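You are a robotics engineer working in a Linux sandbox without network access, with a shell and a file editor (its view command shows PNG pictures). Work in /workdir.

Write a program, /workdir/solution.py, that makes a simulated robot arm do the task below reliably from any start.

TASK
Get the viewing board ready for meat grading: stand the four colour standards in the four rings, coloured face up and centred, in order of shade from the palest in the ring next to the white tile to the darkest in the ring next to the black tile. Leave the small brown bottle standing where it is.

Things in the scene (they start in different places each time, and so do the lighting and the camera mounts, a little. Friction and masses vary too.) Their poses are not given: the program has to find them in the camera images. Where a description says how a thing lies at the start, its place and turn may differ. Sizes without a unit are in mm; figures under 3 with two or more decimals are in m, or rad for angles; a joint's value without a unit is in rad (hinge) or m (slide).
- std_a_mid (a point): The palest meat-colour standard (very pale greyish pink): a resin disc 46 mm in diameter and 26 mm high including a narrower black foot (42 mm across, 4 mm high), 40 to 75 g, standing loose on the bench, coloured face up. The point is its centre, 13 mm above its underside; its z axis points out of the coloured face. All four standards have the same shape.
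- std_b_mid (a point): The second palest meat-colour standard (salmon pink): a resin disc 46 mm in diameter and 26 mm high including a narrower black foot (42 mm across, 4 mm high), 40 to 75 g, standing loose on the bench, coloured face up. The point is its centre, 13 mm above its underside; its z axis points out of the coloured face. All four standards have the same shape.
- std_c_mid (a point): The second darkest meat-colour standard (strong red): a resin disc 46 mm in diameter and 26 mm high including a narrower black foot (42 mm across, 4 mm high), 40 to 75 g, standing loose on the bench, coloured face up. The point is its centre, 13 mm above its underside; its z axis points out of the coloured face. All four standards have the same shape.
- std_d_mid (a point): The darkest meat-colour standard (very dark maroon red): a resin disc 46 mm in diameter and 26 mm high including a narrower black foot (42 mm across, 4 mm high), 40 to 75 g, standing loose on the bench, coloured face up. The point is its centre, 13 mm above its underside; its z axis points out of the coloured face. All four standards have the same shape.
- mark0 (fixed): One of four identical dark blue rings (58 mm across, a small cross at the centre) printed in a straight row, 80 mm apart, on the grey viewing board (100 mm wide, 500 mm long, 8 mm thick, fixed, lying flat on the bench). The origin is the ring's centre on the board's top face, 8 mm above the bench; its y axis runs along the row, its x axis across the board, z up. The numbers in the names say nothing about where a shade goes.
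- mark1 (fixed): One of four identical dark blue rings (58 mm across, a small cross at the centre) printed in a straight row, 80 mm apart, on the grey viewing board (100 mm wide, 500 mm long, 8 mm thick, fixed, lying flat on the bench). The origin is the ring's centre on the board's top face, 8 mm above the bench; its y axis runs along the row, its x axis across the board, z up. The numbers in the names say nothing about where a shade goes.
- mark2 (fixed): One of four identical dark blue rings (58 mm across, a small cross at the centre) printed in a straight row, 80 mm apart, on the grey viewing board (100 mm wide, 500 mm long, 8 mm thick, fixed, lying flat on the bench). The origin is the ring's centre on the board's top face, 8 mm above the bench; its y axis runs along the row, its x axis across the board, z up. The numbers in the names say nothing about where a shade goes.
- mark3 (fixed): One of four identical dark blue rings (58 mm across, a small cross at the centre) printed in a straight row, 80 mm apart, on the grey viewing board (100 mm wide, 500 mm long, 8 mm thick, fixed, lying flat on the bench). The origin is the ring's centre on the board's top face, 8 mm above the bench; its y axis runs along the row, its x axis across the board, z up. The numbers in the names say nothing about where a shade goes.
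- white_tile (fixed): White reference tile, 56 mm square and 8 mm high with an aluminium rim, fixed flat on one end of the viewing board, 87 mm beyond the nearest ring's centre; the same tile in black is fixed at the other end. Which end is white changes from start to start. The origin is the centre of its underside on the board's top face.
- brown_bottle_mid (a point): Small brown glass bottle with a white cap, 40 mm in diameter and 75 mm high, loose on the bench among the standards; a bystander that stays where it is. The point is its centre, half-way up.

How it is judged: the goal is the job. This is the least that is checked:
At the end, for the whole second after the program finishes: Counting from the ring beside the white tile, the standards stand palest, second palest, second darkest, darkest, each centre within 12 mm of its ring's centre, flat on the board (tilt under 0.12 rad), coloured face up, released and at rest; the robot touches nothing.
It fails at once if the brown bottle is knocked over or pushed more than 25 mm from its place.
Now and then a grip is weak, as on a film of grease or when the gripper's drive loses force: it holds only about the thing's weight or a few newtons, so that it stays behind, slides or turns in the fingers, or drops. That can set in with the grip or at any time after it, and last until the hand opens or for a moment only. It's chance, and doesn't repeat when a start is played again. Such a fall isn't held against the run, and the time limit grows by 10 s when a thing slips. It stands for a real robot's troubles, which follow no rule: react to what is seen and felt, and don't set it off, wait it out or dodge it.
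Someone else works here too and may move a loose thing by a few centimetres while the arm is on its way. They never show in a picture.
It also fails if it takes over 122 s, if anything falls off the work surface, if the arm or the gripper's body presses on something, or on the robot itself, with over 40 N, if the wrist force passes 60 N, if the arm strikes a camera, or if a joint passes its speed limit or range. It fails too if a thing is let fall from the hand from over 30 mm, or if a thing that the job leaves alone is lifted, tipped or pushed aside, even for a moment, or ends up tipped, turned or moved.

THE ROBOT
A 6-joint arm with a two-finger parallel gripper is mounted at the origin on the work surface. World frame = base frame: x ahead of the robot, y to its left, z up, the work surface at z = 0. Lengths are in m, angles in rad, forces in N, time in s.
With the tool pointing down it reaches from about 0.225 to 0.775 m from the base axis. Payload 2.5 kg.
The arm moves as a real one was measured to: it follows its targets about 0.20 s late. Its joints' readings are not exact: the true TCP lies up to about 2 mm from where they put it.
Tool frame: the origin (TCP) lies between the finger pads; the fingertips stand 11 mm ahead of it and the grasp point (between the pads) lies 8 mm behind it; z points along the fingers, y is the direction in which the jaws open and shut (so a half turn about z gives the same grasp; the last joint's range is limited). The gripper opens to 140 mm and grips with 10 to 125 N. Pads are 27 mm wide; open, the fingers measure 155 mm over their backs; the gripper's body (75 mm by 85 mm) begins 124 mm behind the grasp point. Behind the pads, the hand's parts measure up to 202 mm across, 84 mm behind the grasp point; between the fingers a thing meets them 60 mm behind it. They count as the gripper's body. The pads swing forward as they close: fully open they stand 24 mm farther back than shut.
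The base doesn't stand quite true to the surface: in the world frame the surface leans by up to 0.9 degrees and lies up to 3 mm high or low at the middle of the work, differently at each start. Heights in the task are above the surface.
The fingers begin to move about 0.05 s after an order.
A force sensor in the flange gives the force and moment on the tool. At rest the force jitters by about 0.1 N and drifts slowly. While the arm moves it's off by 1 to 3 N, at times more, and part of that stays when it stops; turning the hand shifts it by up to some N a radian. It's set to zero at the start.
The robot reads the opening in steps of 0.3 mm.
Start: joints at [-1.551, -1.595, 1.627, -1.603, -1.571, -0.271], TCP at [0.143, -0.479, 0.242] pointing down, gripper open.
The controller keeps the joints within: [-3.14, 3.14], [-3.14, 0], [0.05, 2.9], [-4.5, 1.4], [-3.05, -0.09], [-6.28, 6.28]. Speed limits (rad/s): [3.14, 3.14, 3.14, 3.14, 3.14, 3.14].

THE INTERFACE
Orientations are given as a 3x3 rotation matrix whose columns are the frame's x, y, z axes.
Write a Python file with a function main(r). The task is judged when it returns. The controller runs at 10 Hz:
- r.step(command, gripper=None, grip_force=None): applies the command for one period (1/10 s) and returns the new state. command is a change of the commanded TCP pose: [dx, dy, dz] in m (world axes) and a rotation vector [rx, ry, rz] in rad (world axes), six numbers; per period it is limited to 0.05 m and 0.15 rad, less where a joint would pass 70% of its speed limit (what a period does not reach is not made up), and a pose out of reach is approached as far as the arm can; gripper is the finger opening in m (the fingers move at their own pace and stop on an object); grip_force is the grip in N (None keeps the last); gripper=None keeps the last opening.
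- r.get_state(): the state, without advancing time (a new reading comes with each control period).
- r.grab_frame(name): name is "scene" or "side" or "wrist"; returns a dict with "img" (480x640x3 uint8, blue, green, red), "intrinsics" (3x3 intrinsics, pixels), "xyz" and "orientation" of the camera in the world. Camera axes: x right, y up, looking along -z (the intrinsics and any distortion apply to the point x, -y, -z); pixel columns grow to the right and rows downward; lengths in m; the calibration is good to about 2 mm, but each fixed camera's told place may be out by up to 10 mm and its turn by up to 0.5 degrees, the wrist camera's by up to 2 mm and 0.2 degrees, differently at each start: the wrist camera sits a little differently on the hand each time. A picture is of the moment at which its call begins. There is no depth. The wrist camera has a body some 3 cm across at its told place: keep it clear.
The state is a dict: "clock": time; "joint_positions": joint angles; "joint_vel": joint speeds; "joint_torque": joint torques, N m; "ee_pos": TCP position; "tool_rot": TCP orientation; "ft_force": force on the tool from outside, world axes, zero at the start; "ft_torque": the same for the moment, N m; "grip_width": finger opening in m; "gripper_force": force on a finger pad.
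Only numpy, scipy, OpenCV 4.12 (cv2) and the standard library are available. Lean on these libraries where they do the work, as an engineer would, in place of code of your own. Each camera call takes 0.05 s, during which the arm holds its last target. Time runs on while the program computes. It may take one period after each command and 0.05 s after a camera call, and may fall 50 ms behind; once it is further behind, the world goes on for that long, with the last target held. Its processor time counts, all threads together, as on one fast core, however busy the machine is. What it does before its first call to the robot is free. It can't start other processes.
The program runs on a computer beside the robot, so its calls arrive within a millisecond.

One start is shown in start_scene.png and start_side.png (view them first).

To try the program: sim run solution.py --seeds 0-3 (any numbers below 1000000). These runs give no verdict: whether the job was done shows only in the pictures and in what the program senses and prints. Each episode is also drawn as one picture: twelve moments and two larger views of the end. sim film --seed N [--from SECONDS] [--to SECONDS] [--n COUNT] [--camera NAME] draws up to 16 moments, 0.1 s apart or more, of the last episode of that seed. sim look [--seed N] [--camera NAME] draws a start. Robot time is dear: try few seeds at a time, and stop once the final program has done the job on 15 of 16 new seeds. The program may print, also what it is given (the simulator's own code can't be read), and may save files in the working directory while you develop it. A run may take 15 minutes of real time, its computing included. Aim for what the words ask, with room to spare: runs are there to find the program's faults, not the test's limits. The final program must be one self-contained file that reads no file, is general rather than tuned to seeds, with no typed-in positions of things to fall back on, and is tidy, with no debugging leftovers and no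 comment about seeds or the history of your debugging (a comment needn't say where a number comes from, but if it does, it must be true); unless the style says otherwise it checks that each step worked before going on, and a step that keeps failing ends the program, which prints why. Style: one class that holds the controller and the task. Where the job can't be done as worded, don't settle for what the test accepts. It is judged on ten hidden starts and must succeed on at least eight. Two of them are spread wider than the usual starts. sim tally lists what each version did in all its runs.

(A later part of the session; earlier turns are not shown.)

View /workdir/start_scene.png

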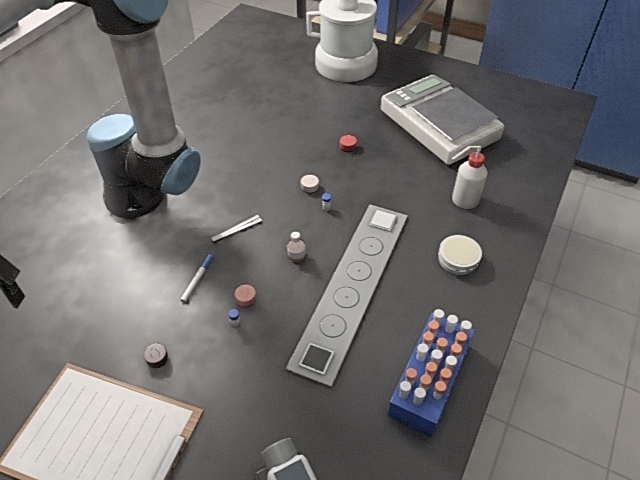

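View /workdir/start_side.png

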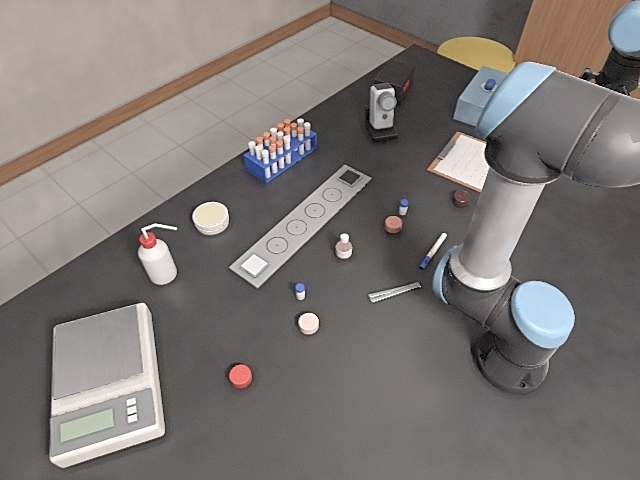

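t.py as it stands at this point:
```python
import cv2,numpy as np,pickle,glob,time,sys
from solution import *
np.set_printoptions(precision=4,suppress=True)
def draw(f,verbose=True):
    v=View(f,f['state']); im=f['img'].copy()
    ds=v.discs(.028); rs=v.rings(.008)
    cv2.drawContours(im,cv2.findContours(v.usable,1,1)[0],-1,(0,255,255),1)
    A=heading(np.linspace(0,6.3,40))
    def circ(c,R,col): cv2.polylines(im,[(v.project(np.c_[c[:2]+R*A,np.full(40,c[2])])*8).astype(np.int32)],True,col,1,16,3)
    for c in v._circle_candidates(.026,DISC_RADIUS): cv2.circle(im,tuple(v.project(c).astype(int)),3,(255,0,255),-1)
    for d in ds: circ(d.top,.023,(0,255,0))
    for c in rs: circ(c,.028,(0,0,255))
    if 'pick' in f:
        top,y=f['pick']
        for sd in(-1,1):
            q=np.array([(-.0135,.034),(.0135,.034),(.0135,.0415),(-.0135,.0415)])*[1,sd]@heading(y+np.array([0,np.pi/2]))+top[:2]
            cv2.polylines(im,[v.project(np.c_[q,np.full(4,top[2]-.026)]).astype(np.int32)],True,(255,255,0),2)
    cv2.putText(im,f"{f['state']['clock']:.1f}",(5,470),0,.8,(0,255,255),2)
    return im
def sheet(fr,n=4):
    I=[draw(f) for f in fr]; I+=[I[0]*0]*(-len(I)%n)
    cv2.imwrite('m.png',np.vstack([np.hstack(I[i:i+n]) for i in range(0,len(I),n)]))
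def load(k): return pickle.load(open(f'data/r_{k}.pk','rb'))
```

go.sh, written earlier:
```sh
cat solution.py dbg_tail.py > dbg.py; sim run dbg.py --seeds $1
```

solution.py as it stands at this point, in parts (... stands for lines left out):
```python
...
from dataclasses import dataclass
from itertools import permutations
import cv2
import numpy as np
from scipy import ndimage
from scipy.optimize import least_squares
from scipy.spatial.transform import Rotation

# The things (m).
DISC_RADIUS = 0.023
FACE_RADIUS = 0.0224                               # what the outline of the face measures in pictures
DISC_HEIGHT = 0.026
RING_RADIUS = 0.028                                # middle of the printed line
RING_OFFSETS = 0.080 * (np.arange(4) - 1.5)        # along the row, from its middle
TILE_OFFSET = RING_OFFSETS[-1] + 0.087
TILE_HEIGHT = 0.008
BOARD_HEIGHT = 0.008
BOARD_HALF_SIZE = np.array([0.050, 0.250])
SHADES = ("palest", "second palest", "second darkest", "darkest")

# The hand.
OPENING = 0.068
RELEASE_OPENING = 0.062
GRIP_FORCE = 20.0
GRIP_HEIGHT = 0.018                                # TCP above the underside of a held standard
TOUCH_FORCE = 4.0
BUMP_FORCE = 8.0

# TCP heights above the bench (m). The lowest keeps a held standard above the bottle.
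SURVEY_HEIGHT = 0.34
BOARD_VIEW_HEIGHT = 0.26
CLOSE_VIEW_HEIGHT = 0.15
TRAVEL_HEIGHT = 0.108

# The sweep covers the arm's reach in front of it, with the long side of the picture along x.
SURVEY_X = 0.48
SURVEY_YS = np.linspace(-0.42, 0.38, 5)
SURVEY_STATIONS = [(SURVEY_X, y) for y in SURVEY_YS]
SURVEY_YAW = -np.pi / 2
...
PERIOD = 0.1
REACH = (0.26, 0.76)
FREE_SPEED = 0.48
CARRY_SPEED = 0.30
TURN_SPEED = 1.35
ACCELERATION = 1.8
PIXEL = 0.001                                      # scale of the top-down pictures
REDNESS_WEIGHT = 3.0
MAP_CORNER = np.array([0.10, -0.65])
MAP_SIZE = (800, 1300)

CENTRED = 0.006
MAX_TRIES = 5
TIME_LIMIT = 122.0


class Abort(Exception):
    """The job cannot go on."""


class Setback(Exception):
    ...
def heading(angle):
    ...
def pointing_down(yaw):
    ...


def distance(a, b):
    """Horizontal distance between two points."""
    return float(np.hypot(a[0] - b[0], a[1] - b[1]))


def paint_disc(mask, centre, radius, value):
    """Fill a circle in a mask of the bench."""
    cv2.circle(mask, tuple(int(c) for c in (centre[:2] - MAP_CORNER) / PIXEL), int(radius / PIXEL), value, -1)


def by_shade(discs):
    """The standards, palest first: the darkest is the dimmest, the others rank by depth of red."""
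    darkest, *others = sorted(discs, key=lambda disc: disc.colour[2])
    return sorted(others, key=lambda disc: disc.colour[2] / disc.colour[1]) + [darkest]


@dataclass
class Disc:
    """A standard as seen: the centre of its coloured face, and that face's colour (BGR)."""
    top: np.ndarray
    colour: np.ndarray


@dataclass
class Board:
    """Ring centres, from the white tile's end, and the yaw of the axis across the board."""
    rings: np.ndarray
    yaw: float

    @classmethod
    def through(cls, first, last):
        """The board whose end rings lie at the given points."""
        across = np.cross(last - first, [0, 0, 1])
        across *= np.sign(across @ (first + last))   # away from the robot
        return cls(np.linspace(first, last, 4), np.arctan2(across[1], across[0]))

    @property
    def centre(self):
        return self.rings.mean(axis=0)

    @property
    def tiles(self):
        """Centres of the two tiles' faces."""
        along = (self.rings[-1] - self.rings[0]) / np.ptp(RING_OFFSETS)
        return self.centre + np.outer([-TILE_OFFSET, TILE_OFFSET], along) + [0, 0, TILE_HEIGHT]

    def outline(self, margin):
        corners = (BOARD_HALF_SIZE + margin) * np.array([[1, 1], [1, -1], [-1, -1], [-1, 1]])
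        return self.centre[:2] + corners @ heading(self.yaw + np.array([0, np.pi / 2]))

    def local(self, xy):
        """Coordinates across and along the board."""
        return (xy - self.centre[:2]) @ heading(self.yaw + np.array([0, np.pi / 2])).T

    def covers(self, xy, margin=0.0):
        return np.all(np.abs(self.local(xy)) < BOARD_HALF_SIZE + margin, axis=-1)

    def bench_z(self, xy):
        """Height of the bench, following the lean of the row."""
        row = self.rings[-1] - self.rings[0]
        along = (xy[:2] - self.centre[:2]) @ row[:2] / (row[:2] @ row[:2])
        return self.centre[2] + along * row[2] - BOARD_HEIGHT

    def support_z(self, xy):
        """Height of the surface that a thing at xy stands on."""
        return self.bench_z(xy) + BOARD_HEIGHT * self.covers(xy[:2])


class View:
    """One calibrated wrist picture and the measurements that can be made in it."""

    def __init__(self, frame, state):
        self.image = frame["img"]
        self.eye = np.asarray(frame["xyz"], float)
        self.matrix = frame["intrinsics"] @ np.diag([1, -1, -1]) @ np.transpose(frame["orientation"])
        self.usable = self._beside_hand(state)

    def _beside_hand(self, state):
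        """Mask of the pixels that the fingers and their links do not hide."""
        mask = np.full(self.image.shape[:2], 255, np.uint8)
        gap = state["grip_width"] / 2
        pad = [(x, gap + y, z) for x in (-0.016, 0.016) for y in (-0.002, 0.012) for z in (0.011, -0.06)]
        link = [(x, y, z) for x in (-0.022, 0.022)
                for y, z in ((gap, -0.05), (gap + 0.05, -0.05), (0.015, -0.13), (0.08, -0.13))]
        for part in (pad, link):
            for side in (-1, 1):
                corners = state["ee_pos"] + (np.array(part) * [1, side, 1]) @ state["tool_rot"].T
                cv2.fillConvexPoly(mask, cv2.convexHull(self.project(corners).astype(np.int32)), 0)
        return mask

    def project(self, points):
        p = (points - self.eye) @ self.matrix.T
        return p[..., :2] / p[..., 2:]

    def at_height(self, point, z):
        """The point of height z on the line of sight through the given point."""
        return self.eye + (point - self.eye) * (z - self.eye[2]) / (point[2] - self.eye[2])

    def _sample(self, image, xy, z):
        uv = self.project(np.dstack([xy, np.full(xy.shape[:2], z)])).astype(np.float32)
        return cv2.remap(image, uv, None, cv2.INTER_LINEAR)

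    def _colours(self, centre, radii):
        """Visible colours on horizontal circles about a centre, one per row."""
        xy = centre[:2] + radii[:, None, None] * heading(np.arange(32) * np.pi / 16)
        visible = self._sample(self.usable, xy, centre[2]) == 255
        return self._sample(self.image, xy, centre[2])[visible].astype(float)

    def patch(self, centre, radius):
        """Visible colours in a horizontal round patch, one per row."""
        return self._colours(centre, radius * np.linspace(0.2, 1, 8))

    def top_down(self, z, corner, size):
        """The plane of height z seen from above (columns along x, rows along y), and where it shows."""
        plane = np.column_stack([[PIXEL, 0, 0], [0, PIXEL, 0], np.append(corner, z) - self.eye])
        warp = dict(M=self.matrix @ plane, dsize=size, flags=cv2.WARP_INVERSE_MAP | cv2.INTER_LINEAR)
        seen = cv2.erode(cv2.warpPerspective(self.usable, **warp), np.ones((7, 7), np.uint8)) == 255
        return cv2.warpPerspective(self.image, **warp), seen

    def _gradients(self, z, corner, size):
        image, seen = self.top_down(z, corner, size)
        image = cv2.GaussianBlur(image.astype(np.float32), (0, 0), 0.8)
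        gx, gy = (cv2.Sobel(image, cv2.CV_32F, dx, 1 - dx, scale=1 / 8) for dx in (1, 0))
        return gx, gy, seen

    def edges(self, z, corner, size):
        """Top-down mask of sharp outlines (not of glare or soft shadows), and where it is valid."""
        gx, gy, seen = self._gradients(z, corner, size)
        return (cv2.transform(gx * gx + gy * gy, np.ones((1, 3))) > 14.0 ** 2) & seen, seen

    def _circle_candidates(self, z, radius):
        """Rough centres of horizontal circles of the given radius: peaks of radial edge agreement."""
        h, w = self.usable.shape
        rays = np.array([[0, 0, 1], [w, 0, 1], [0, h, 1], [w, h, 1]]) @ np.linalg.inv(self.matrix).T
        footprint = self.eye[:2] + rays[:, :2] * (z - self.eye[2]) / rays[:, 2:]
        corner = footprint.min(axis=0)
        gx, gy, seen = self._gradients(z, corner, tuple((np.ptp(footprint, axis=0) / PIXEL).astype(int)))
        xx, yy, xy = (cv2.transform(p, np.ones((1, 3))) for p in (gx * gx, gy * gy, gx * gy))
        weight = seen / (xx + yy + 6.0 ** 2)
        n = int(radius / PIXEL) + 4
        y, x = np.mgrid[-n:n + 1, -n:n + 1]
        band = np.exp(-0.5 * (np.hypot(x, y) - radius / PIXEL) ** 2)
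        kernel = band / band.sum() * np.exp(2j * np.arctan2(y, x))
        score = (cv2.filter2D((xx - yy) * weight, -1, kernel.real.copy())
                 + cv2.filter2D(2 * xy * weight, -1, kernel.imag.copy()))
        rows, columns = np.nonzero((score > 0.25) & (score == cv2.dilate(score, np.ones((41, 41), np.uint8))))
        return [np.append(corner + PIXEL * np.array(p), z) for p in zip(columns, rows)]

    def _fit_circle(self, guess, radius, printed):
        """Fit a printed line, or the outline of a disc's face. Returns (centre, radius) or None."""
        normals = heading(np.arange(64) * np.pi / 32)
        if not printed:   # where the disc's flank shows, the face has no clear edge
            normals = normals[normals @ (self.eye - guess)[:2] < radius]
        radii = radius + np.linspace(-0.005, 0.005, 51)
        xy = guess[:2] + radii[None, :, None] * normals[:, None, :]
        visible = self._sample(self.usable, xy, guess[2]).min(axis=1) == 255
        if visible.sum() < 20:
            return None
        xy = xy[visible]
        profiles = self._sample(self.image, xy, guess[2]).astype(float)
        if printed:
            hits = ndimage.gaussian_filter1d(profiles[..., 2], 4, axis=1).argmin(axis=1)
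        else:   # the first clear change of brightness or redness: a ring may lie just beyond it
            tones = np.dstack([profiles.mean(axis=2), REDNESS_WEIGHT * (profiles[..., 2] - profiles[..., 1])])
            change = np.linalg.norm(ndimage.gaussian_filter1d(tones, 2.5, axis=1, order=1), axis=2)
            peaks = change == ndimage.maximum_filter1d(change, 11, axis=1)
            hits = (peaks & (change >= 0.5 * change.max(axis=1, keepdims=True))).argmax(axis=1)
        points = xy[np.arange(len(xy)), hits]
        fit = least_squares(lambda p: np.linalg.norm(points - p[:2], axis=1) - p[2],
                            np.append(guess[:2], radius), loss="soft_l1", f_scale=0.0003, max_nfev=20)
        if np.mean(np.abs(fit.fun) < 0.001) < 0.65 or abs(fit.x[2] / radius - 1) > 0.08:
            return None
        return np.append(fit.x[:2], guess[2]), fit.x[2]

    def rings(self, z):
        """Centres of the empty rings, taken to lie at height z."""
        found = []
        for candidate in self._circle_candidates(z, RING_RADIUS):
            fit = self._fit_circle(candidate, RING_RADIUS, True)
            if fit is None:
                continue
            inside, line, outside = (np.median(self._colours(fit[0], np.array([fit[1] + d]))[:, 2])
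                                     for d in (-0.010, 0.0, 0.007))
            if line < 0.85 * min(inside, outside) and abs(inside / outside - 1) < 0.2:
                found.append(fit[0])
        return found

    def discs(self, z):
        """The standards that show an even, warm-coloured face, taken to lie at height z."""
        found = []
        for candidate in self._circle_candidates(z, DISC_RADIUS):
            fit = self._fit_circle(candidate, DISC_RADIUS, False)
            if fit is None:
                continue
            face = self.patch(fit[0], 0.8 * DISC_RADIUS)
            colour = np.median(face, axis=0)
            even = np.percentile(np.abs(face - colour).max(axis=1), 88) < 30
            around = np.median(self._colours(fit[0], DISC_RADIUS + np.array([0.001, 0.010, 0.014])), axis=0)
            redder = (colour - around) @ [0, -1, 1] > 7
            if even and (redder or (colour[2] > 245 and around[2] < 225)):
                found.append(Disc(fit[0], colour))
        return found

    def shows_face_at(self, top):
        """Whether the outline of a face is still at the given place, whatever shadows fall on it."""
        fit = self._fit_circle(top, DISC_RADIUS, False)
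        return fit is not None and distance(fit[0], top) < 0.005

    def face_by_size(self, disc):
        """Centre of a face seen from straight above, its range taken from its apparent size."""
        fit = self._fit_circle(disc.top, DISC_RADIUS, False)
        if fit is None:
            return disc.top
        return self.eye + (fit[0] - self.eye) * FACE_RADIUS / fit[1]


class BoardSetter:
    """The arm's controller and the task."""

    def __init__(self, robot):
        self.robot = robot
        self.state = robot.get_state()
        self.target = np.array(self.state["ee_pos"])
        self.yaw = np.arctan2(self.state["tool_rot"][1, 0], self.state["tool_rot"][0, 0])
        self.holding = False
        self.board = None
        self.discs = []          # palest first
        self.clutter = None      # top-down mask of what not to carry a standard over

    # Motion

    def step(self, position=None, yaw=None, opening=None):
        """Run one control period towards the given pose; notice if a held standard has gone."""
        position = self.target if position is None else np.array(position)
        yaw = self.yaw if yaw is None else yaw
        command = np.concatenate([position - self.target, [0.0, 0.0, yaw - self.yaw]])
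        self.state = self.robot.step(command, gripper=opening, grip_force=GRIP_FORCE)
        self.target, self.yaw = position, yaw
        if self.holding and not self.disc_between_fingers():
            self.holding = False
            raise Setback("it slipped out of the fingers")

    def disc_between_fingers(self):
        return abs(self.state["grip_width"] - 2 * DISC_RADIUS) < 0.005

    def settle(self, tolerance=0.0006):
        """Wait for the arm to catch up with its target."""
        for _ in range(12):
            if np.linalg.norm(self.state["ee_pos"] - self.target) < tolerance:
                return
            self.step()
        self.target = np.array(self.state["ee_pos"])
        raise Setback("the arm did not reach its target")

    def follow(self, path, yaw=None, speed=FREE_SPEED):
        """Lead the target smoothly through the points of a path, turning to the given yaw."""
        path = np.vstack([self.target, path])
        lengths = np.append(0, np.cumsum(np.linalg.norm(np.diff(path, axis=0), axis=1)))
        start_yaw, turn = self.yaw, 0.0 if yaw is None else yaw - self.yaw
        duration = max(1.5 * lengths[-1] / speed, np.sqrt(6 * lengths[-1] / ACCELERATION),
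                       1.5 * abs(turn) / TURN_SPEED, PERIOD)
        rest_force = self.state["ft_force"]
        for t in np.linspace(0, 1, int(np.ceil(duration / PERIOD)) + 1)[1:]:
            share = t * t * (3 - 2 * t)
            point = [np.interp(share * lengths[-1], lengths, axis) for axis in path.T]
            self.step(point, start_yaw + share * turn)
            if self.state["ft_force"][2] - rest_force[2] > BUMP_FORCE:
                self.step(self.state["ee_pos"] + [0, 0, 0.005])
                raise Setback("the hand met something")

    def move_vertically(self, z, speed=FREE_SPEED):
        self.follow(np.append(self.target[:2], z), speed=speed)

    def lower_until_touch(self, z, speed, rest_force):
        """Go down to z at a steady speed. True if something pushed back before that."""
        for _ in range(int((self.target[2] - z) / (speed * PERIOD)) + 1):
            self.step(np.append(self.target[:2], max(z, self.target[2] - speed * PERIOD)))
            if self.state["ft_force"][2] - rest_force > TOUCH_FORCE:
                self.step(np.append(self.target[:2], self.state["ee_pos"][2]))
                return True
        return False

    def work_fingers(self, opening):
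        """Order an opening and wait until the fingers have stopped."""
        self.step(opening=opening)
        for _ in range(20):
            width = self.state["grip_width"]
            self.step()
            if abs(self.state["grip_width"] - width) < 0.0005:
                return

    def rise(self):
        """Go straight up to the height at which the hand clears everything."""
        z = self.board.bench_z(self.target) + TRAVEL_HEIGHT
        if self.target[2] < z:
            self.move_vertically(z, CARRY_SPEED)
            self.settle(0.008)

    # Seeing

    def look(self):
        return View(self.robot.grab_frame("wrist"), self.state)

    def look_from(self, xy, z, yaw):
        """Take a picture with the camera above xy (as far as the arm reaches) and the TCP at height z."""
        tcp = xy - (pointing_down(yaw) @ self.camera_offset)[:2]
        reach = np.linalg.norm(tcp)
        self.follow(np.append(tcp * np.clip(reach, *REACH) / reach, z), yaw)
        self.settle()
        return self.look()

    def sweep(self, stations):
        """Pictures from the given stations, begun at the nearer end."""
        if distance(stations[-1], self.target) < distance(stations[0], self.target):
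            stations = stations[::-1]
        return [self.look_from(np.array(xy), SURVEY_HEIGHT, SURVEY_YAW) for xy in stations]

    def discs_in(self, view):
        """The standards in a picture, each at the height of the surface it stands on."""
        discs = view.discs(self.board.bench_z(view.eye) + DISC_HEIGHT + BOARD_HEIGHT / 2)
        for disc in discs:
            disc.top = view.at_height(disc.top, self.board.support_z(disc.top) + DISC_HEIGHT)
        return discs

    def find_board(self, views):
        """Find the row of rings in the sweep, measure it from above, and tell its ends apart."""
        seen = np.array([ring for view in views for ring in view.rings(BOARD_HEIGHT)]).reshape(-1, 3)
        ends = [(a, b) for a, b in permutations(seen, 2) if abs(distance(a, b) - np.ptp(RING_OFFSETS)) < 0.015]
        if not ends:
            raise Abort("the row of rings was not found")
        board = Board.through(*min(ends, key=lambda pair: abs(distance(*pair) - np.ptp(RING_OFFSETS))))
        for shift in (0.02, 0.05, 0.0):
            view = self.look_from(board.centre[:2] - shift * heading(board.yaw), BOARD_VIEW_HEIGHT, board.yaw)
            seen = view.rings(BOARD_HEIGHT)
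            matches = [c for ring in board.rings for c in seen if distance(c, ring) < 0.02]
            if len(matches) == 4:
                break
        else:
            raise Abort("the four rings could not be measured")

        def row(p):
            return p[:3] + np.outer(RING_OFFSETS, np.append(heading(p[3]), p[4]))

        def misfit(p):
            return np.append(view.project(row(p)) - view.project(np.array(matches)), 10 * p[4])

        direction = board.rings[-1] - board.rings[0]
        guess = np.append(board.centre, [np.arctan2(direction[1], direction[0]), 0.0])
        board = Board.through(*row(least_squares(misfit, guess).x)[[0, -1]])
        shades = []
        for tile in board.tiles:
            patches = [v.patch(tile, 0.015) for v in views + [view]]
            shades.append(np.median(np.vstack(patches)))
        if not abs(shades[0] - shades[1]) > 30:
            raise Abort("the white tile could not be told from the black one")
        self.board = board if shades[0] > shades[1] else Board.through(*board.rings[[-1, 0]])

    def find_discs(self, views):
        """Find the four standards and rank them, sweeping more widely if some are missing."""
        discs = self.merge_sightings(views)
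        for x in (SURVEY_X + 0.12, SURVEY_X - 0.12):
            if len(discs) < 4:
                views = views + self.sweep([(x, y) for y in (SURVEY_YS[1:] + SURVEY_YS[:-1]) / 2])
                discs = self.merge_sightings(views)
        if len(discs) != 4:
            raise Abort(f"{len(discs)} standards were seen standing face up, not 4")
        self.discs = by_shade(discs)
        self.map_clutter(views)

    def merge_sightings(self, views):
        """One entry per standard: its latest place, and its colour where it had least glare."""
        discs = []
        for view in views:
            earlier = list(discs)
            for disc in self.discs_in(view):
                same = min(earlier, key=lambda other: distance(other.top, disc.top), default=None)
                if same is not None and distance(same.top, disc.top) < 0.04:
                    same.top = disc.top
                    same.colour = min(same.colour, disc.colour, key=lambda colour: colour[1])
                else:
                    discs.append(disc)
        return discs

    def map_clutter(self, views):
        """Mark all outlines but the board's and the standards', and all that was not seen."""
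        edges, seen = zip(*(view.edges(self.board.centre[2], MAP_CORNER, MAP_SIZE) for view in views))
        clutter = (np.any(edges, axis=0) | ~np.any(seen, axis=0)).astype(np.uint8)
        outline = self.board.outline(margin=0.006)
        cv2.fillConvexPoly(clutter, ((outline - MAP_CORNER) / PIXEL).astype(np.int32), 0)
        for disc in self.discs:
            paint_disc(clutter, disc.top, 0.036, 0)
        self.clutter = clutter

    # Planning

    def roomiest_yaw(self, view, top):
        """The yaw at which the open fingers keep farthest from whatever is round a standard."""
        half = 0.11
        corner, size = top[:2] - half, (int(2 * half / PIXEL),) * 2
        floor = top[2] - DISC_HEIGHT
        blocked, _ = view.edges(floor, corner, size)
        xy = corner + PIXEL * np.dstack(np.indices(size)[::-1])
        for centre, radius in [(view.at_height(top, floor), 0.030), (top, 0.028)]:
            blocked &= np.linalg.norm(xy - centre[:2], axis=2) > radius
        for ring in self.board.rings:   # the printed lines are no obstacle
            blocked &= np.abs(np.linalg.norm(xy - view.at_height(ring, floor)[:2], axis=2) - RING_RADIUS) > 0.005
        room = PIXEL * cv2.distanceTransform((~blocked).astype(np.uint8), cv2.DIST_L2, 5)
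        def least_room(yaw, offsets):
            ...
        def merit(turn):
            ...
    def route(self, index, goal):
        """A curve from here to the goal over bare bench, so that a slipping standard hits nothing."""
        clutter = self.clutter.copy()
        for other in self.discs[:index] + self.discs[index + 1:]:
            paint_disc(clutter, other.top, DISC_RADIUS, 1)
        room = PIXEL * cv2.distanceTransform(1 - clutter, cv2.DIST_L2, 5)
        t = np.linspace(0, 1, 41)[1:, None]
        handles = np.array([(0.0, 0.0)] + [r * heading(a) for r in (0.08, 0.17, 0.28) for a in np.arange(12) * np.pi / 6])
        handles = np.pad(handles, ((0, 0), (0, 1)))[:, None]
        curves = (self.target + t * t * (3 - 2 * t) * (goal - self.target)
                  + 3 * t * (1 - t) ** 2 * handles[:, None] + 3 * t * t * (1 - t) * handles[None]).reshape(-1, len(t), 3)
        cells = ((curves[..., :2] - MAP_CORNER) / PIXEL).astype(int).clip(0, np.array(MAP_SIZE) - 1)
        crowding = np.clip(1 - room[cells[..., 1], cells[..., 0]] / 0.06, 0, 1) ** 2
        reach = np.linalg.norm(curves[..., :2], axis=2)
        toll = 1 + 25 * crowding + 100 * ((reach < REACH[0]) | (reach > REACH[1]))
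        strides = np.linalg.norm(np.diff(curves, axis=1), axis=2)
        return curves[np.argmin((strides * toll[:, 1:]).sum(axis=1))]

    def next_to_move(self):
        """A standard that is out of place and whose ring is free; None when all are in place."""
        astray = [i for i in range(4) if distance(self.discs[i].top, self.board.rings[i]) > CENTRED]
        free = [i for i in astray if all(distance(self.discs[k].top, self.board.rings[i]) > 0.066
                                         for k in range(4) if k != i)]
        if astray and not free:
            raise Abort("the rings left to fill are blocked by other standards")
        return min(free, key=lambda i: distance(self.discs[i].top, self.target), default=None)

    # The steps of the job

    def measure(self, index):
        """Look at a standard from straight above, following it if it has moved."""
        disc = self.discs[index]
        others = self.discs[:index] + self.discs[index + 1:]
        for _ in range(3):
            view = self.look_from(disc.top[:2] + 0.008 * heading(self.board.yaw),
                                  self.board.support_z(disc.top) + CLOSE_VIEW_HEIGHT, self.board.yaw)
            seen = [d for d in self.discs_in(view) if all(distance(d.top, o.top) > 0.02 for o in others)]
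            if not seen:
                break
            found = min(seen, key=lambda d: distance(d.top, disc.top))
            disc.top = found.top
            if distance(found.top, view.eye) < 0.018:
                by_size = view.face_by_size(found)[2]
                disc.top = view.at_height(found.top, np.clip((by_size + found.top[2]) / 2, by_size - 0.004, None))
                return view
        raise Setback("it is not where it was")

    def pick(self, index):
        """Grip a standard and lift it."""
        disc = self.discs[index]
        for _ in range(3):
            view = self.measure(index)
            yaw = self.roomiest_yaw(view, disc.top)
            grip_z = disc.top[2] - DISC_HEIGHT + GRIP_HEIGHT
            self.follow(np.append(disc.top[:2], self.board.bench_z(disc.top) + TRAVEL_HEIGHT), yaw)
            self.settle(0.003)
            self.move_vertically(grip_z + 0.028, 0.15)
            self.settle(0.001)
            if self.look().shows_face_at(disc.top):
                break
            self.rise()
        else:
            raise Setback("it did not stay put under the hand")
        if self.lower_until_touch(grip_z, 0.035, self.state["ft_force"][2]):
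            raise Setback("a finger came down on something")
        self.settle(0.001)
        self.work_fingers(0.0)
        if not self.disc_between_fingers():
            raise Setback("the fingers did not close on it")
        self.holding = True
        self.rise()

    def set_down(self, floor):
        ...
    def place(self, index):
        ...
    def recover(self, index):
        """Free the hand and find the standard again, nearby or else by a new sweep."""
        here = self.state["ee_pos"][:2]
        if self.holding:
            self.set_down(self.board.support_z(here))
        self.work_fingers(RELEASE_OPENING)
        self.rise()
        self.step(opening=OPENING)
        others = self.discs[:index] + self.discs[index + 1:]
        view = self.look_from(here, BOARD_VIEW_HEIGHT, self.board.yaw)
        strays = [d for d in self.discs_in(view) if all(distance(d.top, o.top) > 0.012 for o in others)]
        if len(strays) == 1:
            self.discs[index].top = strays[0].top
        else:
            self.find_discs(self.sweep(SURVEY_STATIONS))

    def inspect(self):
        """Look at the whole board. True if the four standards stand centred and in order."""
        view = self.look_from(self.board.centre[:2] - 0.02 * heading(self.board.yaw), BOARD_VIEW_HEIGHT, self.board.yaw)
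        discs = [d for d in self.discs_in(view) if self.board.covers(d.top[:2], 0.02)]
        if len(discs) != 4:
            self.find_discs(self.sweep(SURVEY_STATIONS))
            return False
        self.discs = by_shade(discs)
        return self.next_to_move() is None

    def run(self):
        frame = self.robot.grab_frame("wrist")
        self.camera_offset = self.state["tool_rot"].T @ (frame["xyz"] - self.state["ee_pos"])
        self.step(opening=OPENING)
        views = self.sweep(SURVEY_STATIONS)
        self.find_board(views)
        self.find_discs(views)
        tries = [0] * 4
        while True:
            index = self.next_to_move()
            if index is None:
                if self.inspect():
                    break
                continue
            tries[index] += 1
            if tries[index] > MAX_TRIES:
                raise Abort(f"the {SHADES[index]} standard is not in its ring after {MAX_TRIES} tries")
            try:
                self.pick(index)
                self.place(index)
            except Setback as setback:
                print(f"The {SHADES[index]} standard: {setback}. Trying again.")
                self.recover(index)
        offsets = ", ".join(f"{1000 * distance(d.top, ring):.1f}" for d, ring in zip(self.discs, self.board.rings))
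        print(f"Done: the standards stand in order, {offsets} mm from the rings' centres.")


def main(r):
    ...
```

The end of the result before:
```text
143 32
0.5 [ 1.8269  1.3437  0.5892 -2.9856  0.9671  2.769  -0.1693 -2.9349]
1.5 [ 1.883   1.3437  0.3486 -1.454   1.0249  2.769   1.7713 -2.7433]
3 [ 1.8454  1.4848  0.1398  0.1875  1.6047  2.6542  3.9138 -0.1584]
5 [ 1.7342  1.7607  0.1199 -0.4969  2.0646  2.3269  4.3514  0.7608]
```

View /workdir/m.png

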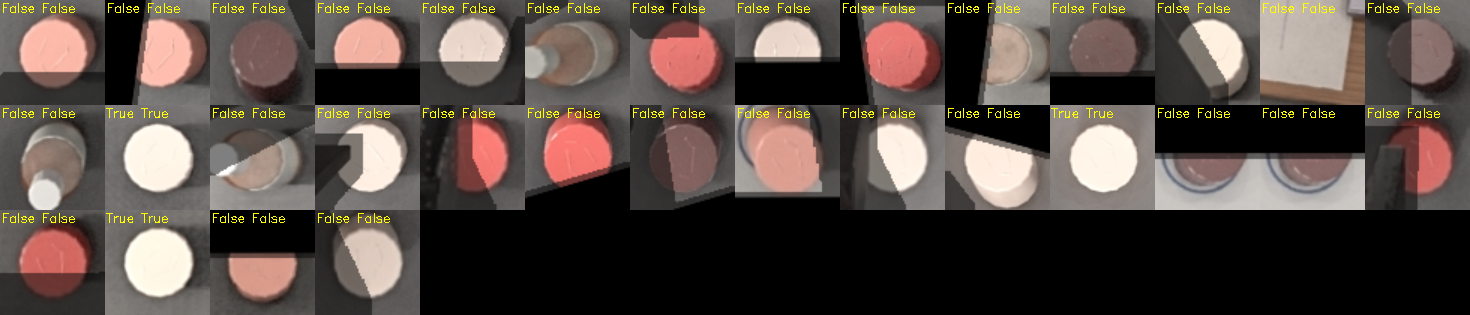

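```bash
cd /workdir; python3 - <<'E'
s=open('solution.py').read()
def rep(a,b):
    global s
    assert s.count(a)==1,a
    s=s.replace(a,b)
rep("TIME_LIMIT = 122.0\n","")
rep("GRIP_HEIGHT = 0.018","GRIP_HEIGHT = 0.019")
rep("FACE_RADIUS = 0.0224 ","FACE_RADIUS = 0.0225 ")
rep("TRAVEL_HEIGHT = 0.108","TRAVEL_HEIGHT = 0.109")
rep('''        if len(discs) != 4:
            raise Abort(f"{len(discs)} standards were''','''        if len(discs) > 4:   # seen from straight above, nothing else looks like a standard
            checked = []
            for disc in discs:
                if self.measure(disc, checked + discs[len(checked) + 5:]):
                    checked.append(disc)
            discs = checked
        if len(discs) != 4:
            raise Abort(f"{len(discs)} standards were'''.replace("checked + discs[len(checked) + 5:]","checked"))
rep('''    def measure(self, index):
        """Look at a standard from straight above, following it if it has moved."""
        disc = self.discs[index]
        others = self.discs[:index] + self.discs[index + 1:]
''','''    def measure(self, disc, others):
        """Update a standard's place from straight above. Returns the picture, or None if it is gone."""
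''')
rep('''            if not seen:
                break
            found = min(seen, key=lambda d: distance(d.top, disc.top))
''','''            found = min(seen, key=lambda d: distance(d.top, disc.top), default=None)
            if found is None or distance(found.top, disc.top) > 0.07:
                break
''')
rep('''        raise Setback("it is not where it was")

    def pick(self, index):
        """Grip a standard and lift it."""
''','''        return None

    def pick(self, index):
        """Grip a standard and lift it, unless a close look shows it to be in its ring already."""
''')
rep('''            view = self.measure(index)
''','''            view = self.measure(disc, self.others(index))
            if view is None:
                raise Setback("it is not where it was")
            if self.in_place(index):
                return
''')
rep("for other in self.discs[:index] + self.discs[index + 1:]:","for other in self.others(index):")
rep('''        others = self.discs[:index] + self.discs[index + 1:]
''','''        others = self.others(index)
''')
rep('''        astray = [i for i in range(4) if distance(self.discs[i].top, self.board.rings[i]) > CENTRED]
        free = [i for i in astray if all(distance(self.discs[k].top, self.board.rings[i]) > 0.066
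                                         for k in range(4) if k != i)]
''','''        astray = [i for i in range(4) if not self.in_place(i)]
        free = [i for i in astray if all(distance(o.top, self.board.rings[i]) > 0.066 for o in self.others(i))]
''')
rep('''    # Planning

''','''    # Planning

    def others(self, index):
        return self.discs[:index] + self.discs[index + 1:]

    def in_place(self, index):
        return distance(self.discs[index].top, self.board.rings[index]) < CENTRED

''')
rep('''                self.place(index)
''','''                if self.holding:
                    self.place(index)
''')
rep('''        tries = [0] * 4
        while True:
            index = self.next_to_move()
            if index is None:
                if self.inspect():
                    break
                continue
            tries[index] += 1
''','''        for _ in range(MAX_TRIES):
            self.fill_rings()
            if self.inspect():
                break
        else:
            raise Abort("the board keeps failing its inspection")
        offsets = ", ".join(f"{1000 * distance(d.top, ring):.1f}" for d, ring in zip(self.discs, self.board.rings))
        print(f"Done: the standards stand in order, {offsets} mm from the rings' centres.")

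    def fill_rings(self):
        """Move every standard that is out of place."""
        tries = [0] * 4
        while (index := self.next_to_move()) is not None:
            tries[index] += 1
''')
rep('''                self.recover(index)
        offsets = ", ".join(f"{1000 * distance(d.top, ring):.1f}" for d, ring in zip(self.discs, self.board.rings))
        print(f"Done: the standards stand in order, {offsets} mm from the rings' centres.")
''','''                self.recover(index)
''')
open('solution.py','w').write(s)
E
sh go.sh 2-7 | grep -v drawn
```

```text
seed 2: ran (62.15 s, 0.7 s of it while the program computed)
  peaks (forces smoothed over 0.04 s; joint_speed as a share of its limit): {'wrist_N': 14.23, 'joint_speed': 0.63}; upsets: ['std_a was moved 19 mm at 11.3 s']
  printed:
    key 901284
    t 10.2 rings [ 0.6707 -0.1783  0.0047  0.7024  0.0596  0.0071] colours [[233, 247, 255], [157, 172, 239], [135, 142, 255], [93, 95, 127]]
    t 11.9 top [ 0.5949 -0.0608  0.0249] size-plane 2.3 yaw -8 col [234. 248. 255.]
         touch True dz 1.5
    t 23.1 top [ 0.3654 -0.3119  0.0208] size-plane -0.5 yaw 27 col [155. 170. 238.]
         touch True dz 1.0
    t 35.7 top [0.3936 0.1863 0.0261] size-plane 0.5 yaw 37 col [134. 141. 255.]
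         touch True dz 1.2
    t 48.1 top [0.4729 0.3199 0.0257] size-plane -3.2 yaw -83 col [122. 125. 163.]
         touch True dz -0.8
    Done: the standards stand in order, 1.2, 1.6, 0.9, 1.8 mm from the rings' centres.
seed 3: ran (60.37 s, 0.67 s of it while the program computed)
  peaks (forces smoothed over 0.04 s; joint_speed as a share of its limit): {'wrist_N': 19.55, 'joint_speed': 0.58}; upsets: ['std_a was moved 25 mm at 16.9 s']
  printed:
    key 888804
    t 10.3 rings [ 0.5667  0.1765  0.0075  0.5705 -0.0635  0.0059] colours [[216, 230, 251], [164, 180, 250], [121, 128, 243], [83, 85, 110]]
    t 12.2 top [0.3961 0.1575 0.0229] size-plane -4.9 yaw 1 col [ 99.  102.  130.5]
         touch True dz 1.1
    t 23.8 top [ 0.4511 -0.1306  0.0233] size-plane -0.3 yaw -9 col [221. 234. 255.]
         touch True dz 1.2
    t 35.1 top [0.4605 0.2311 0.0251] size-plane -1.6 yaw 86 col [172. 188. 255.]
         touch True dz 1.6
    t 47.7 top [ 0.4352 -0.2553  0.0212] size-plane -2.9 yaw 31 col [ 99. 105. 205.]
         touch True dz 0.3
    Done: the standards stand in order, 0.5, 1.1, 1.4, 1.3 mm from the rings' centres.
seed 4: ran (62.17 s, 0.72 s of it while the program computed)
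  peaks (forces smoothed over 0.04 s; joint_speed as a share of its limit): {'wrist_N': 19.39, 'joint_speed': 0.62}
  printed:
    key 911130
    t 10.1 rings [ 0.5775  0.1558  0.0083  0.5457 -0.082   0.0085] colours [[226, 238, 255], [141, 155, 216], [114, 120, 228], [97, 99, 127]]
    t 11.9 top [0.4629 0.119  0.0264] size-plane 0.1 yaw 12 col [118. 124. 237.]
         touch True dz -0.1
    t 22.6 top [ 0.3982 -0.1313  0.0278] size-plane 2.4 yaw -8 col [234. 247. 255.]
         touch True dz -0.5
    t 34.3 top [0.4781 0.3089 0.0251] size-plane -2.1 yaw -78 col [120. 122. 156.]
         touch True dz -0.8
    t 47.2 top [ 0.4104 -0.337   0.0271] size-plane 0.7 yaw 77 col [146. 159. 221.]
         touch True dz -1.5
    Done: the standards stand in order, 0.5, 1.2, 0.9, 1.6 mm from the rings' centres.
seed 5: ran (63.28 s, 0.73 s of it while the program computed)
  peaks (forces smoothed over 0.04 s; joint_speed as a share of its limit): {'wrist_N': 16.64, 'joint_speed': 0.58}
  printed:
    key 894580
    t 10.2 rings [ 0.6649  0.1755  0.0074  0.647  -0.0638  0.0041] colours [[184, 197, 216], [170, 187, 255], [113, 121, 241], [91, 94, 127]]
    t 12.1 top [0.4628 0.1711 0.0246] size-plane -1.2 yaw 41 col [106. 110. 144.]
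         touch True dz -0.1
    t 23.9 top [ 0.4363 -0.1652  0.0212] size-plane 1.3 yaw 41 col [135. 143. 255.]
         touch True dz 0.6
    t 35.8 top [ 0.4952 -0.2436  0.0202] size-plane 1.4 yaw -4 col [198. 213. 233.]
         touch True dz 0.5
    t 49.0 top [0.4216 0.3751 0.028 ] size-plane 0.2 yaw -39 col [177. 195. 255.]
         touch True dz 0.4
    Done: the standards stand in order, 1.1, 0.2, 0.6, 0.9 mm from the rings' centres.
seed 6: ran (62.72 s, 0.67 s of it while the program computed)
  peaks (forces smoothed over 0.04 s; joint_speed as a share of its limit): {'wrist_N': 15.55, 'joint_speed': 0.6}
  printed:
    key 900070
    t 10.3 rings [ 0.6117 -0.1355  0.0093  0.6225  0.1042  0.0106] colours [[228, 243, 255], [165, 181, 252], [91, 96, 197], [100, 103, 135]]
    t 12.2 top [ 0.4943 -0.1677  0.0252] size-plane -3.8 yaw 2 col [118. 121. 154.]
         touch True dz -3.7
    t 24.1 top [0.4514 0.2313 0.0308] size-plane 3.2 yaw 42 col [232. 246. 255.]
         touch True dz 1.3
    t 35.9 top [ 0.5196 -0.2967  0.0265] size-plane 0.2 yaw 2 col [ 94. 100. 198.]
         touch True dz 2.1
    t 48.6 top [0.5507 0.391  0.0301] size-plane 0.1 yaw -83 col [164. 180. 251.]
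         touch True dz 0.9
    Done: the standards stand in order, 1.1, 2.4, 0.1, 1.2 mm from the rings' centres.
seed 7: ran (59.58 s, 0.73 s of it while the program computed)
  peaks (forces smoothed over 0.04 s; joint_speed as a share of its limit): {'wrist_N': 19.25, 'joint_speed': 0.55}
  printed:
    key 871958
    t 10.2 rings [ 0.5917 -0.0034  0.0089  0.613   0.2357  0.0121] colours [[218, 231, 250], [175, 192, 255], [95, 100, 197], [76, 78, 103]]
    t 12.0 top [0.4404 0.0636 0.0273] size-plane -0.6 yaw -35 col [177. 194. 255.]
         touch True dz 1.1
    t 22.6 top [ 0.4798 -0.1554  0.0254] size-plane 1.3 yaw -0 col [222. 236. 254.]
         touch True dz 1.4
    t 33.5 top [ 0.5432 -0.2025  0.0228] size-plane -3.0 yaw -85 col [106. 109. 138.]
         touch True dz -0.9
    t 47.5 top [0.5054 0.3168 0.0303] size-plane -1.3 yaw -5 col [116. 123. 237.]
         touch True dz 0.3
    Done: the standards stand in order, 1.9, 0.7, 0.5, 0.7 mm from the rings' centres.
6 run
```

```bash
cd /workdir; cat > r.py <<'E'
from t import *
K=sys.argv[1:]
sheet([f for k in K for f in load(k)[1] if 'pick' in f],6)
m=cv2.imread('m.png'); cv2.imwrite('m.png',cv2.resize(np.vstack([m[i:i+290] for i in range(0,len(m),480)]),None,fx=.55,fy=.55,interpolation=cv2.INTER_AREA))
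I=[]
for k in K:
    fr=[f for f in load(k)[1] if 'route' in f]
    im=cv2.cvtColor(fr[0]['clutter']*160,8)
    for f in fr:
        p=((f['route'][:,:2]-MAP_CORNER)/PIXEL).astype(np.int32)
        cv2.polylines(im,[p],False,(0,255,0),3);cv2.circle(im,tuple(map(int,p[0])),23,(0,0,255),2)
    I.append(cv2.resize(im[::-1],None,fx=.42,fy=.42,interpolation=cv2.INTER_AREA))
cv2.imwrite('m2.png',np.hstack(I))
E
python3 r.py 901284 888804 911130 894580 900070 871958; ls pics/film*_7.png
```

View /workdir/m.png

View /workdir/m2.png

```text
pics/film_13_7.png
pics/film_23_7.png
```

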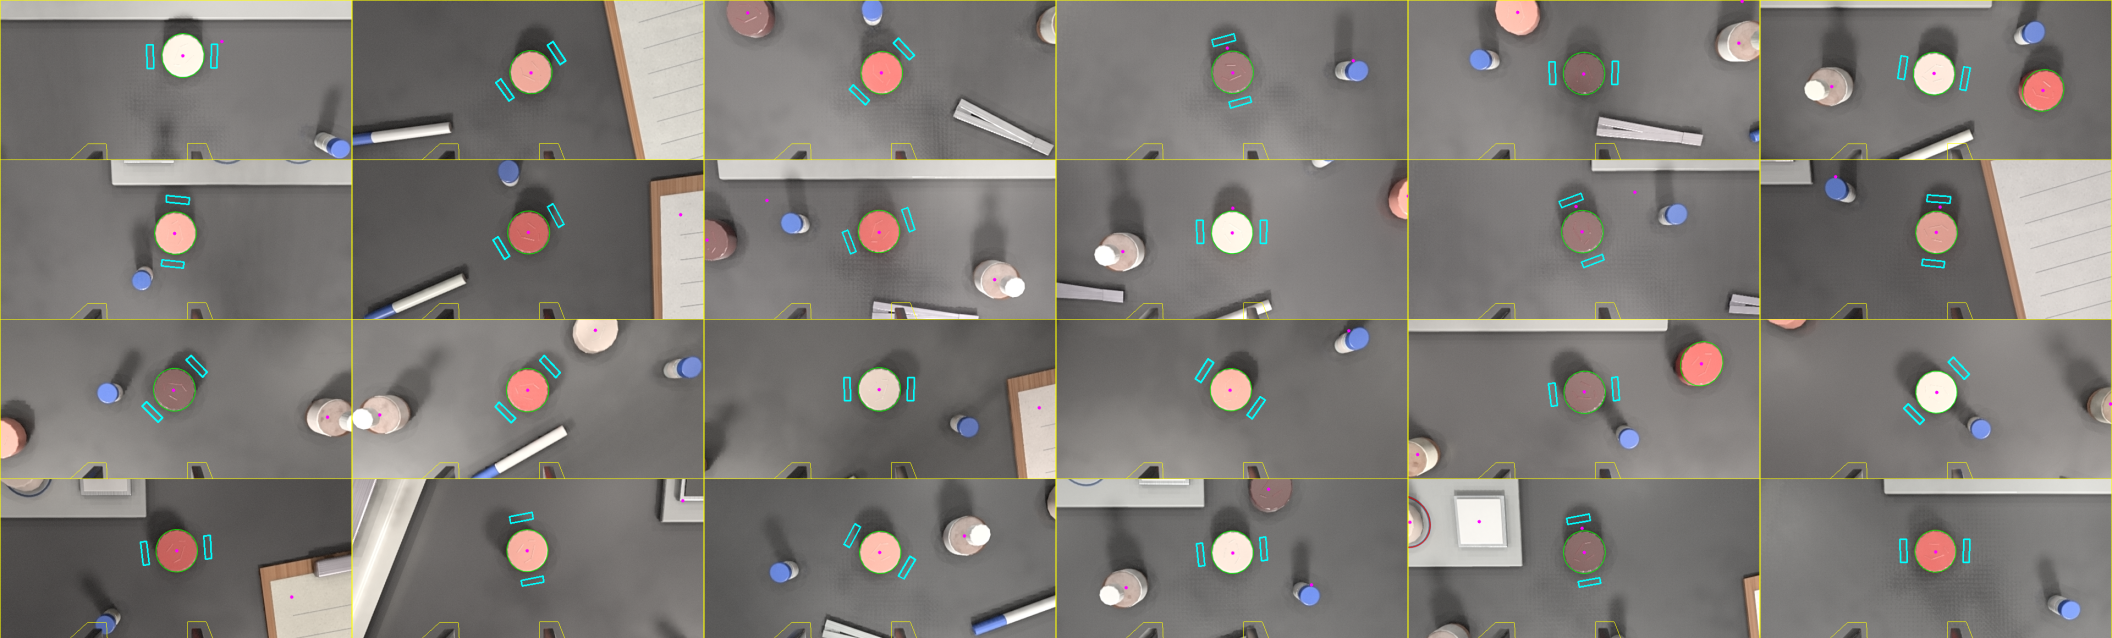

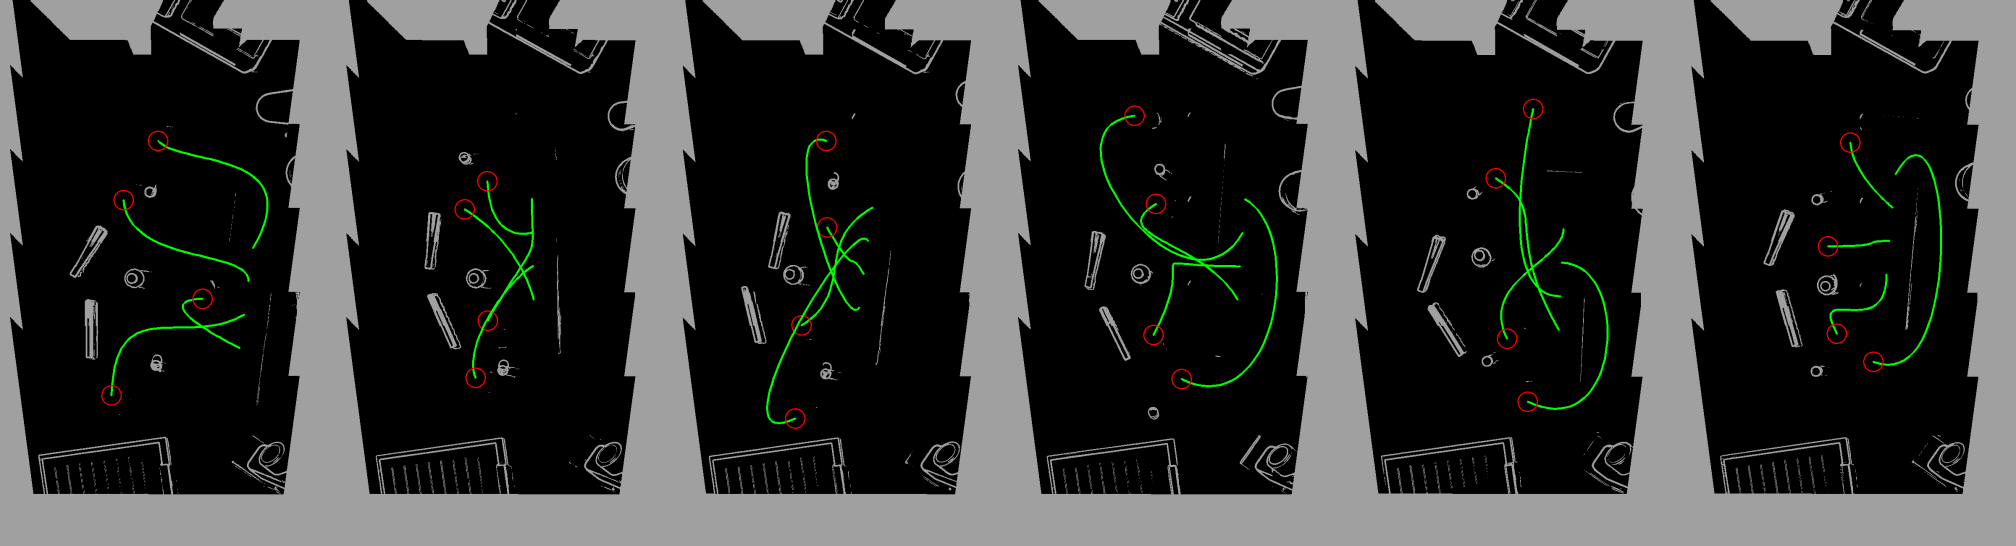

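```bash
cd /workdir; python3 - <<'E'
s=open('solution.py').read()
def rep(a,b):
    global s
    assert s.count(a)==1,a
    s=s.replace(a,b)
a=s.index("    def _gradients");b=s.index("    def _circle_candidates")
s=s[:a]+'''    def edges(self, z, corner, size):
        """Top-down mask of the outlines of things, and where it is valid.

        A shadow's outline is faint, colourless and nowhere brighter than the bench, and is left out.
        """
        image, seen = self.top_down(z, corner, size)
        gx, gy = gradients(image)
        strength = np.sqrt(channel_sum(gx * gx + gy * gy))
        grey = cv2.cvtColor(image, cv2.COLOR_BGR2GRAY)
        bright = grey > cv2.medianBlur(grey, 71) + 25.0
        coloured = cv2.absdiff(image[..., 0], image[..., 2]) > 25
        solid = cv2.dilate((bright | coloured).astype(np.uint8), np.ones((5, 5), np.uint8)) > 0
        return seen & (strength > np.where(solid, 12, 32)), seen

'''+s[b:]
rep('''        gx, gy, seen = self._gradients(z, corner, tuple((np.ptp(footprint, axis=0) / PIXEL).astype(int)))
        xx, yy, xy = (cv2.transform(p, np.ones((1, 3))) for p in (gx * gx, gy * gy, gx * gy))
''','''        image, seen = self.top_down(z, corner, tuple((np.ptp(footprint, axis=0) / PIXEL).astype(int)))
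        gx, gy = gradients(image)
        xx, yy, xy = channel_sum(gx * gx), channel_sum(gy * gy), channel_sum(gx * gy)
''')
rep('''def paint_disc(''','''def gradients(image):
    """Change per pixel of each colour channel, along columns and along rows."""
    image = cv2.GaussianBlur(image.astype(np.float32), (0, 0), 0.8)
    return [cv2.Sobel(image, cv2.CV_32F, dx, 1 - dx, scale=1 / 8) for dx in (1, 0)]


def channel_sum(image):
    return cv2.transform(image, np.ones((1, 3)))


def paint_disc(''')
rep('''        toll = 1 + 25 * crowding + 100 * ((reach < REACH[0]) | (reach > REACH[1]))
''','''        behind_row = self.board.local(curves[..., :2])[..., 0] > 0.01
        toll = 1 + 25 * crowding + 100 * (behind_row | (reach < REACH[0]) | (reach > REACH[1]))
''')
open('solution.py','w').write(s)
E
cat > r2.py <<'E'
from t import *
I=[];M=[]
for k in sys.argv[1:]:
    log,fr,bd=load(k)
    b=BoardSetter.__new__(BoardSetter); b.board=Board(*bd)
    V=[View(f,f['state']) for f in fr[:5]]
    b.discs=by_shade(b.merge_sightings(V)); b.map_clutter(V); im=cv2.cvtColor(b.clutter*160,8)
    for f in fr:
        if 'pick' in f:
            v=View(f,f['state']); top=f['pick'][0]; y=b.roomiest_yaw(v,top)
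            t,_=v.top_down(top[2]-.026,top[:2]-.11,(220,220)); e,_=v.edges(top[2]-.026,top[:2]-.11,(220,220)); t[e]=(0,255,255)
            for sd in(-1,1):
                q=np.array([(-.0135,.034),(.0135,.034),(.0135,.0415),(-.0135,.0415)])*[1,sd]@heading(y+np.array([0,np.pi/2]))+.11
                cv2.polylines(t,[(q*1e3).astype(np.int32)],True,(255,255,0),1)
            I.append(t)
        if 'route' in f:
            b.target=f['route'][0]; g=f['route'][-1]; i=np.argmin([distance(g,q) for q in b.board.rings])
            p=((b.route(i,g)[:,:2]-MAP_CORNER)/PIXEL).astype(np.int32); b.discs[i].top=g
            cv2.polylines(im,[p],False,(0,255,0),3);cv2.circle(im,tuple(map(int,p[0])),23,(0,0,255),2);cv2.circle(im,tuple(map(int,p[-1])),23,(255,0,0),2)
    M.append(cv2.resize(im[::-1],(293,476),interpolation=cv2.INTER_AREA))
I+=[I[0]*0]*(-len(I)%8); A=np.vstack([np.hstack(I[i:i+8]) for i in range(0,len(I),8)]); B=np.hstack(M[:6])
cv2.imwrite('m.png',np.vstack([A,np.pad(B,((0,0),(0,A.shape[1]-B.shape[1]),(0,0)))]))
E
python3 r2.py 901284 888804 911130 894580 900070 871958
```

View /workdir/m.png

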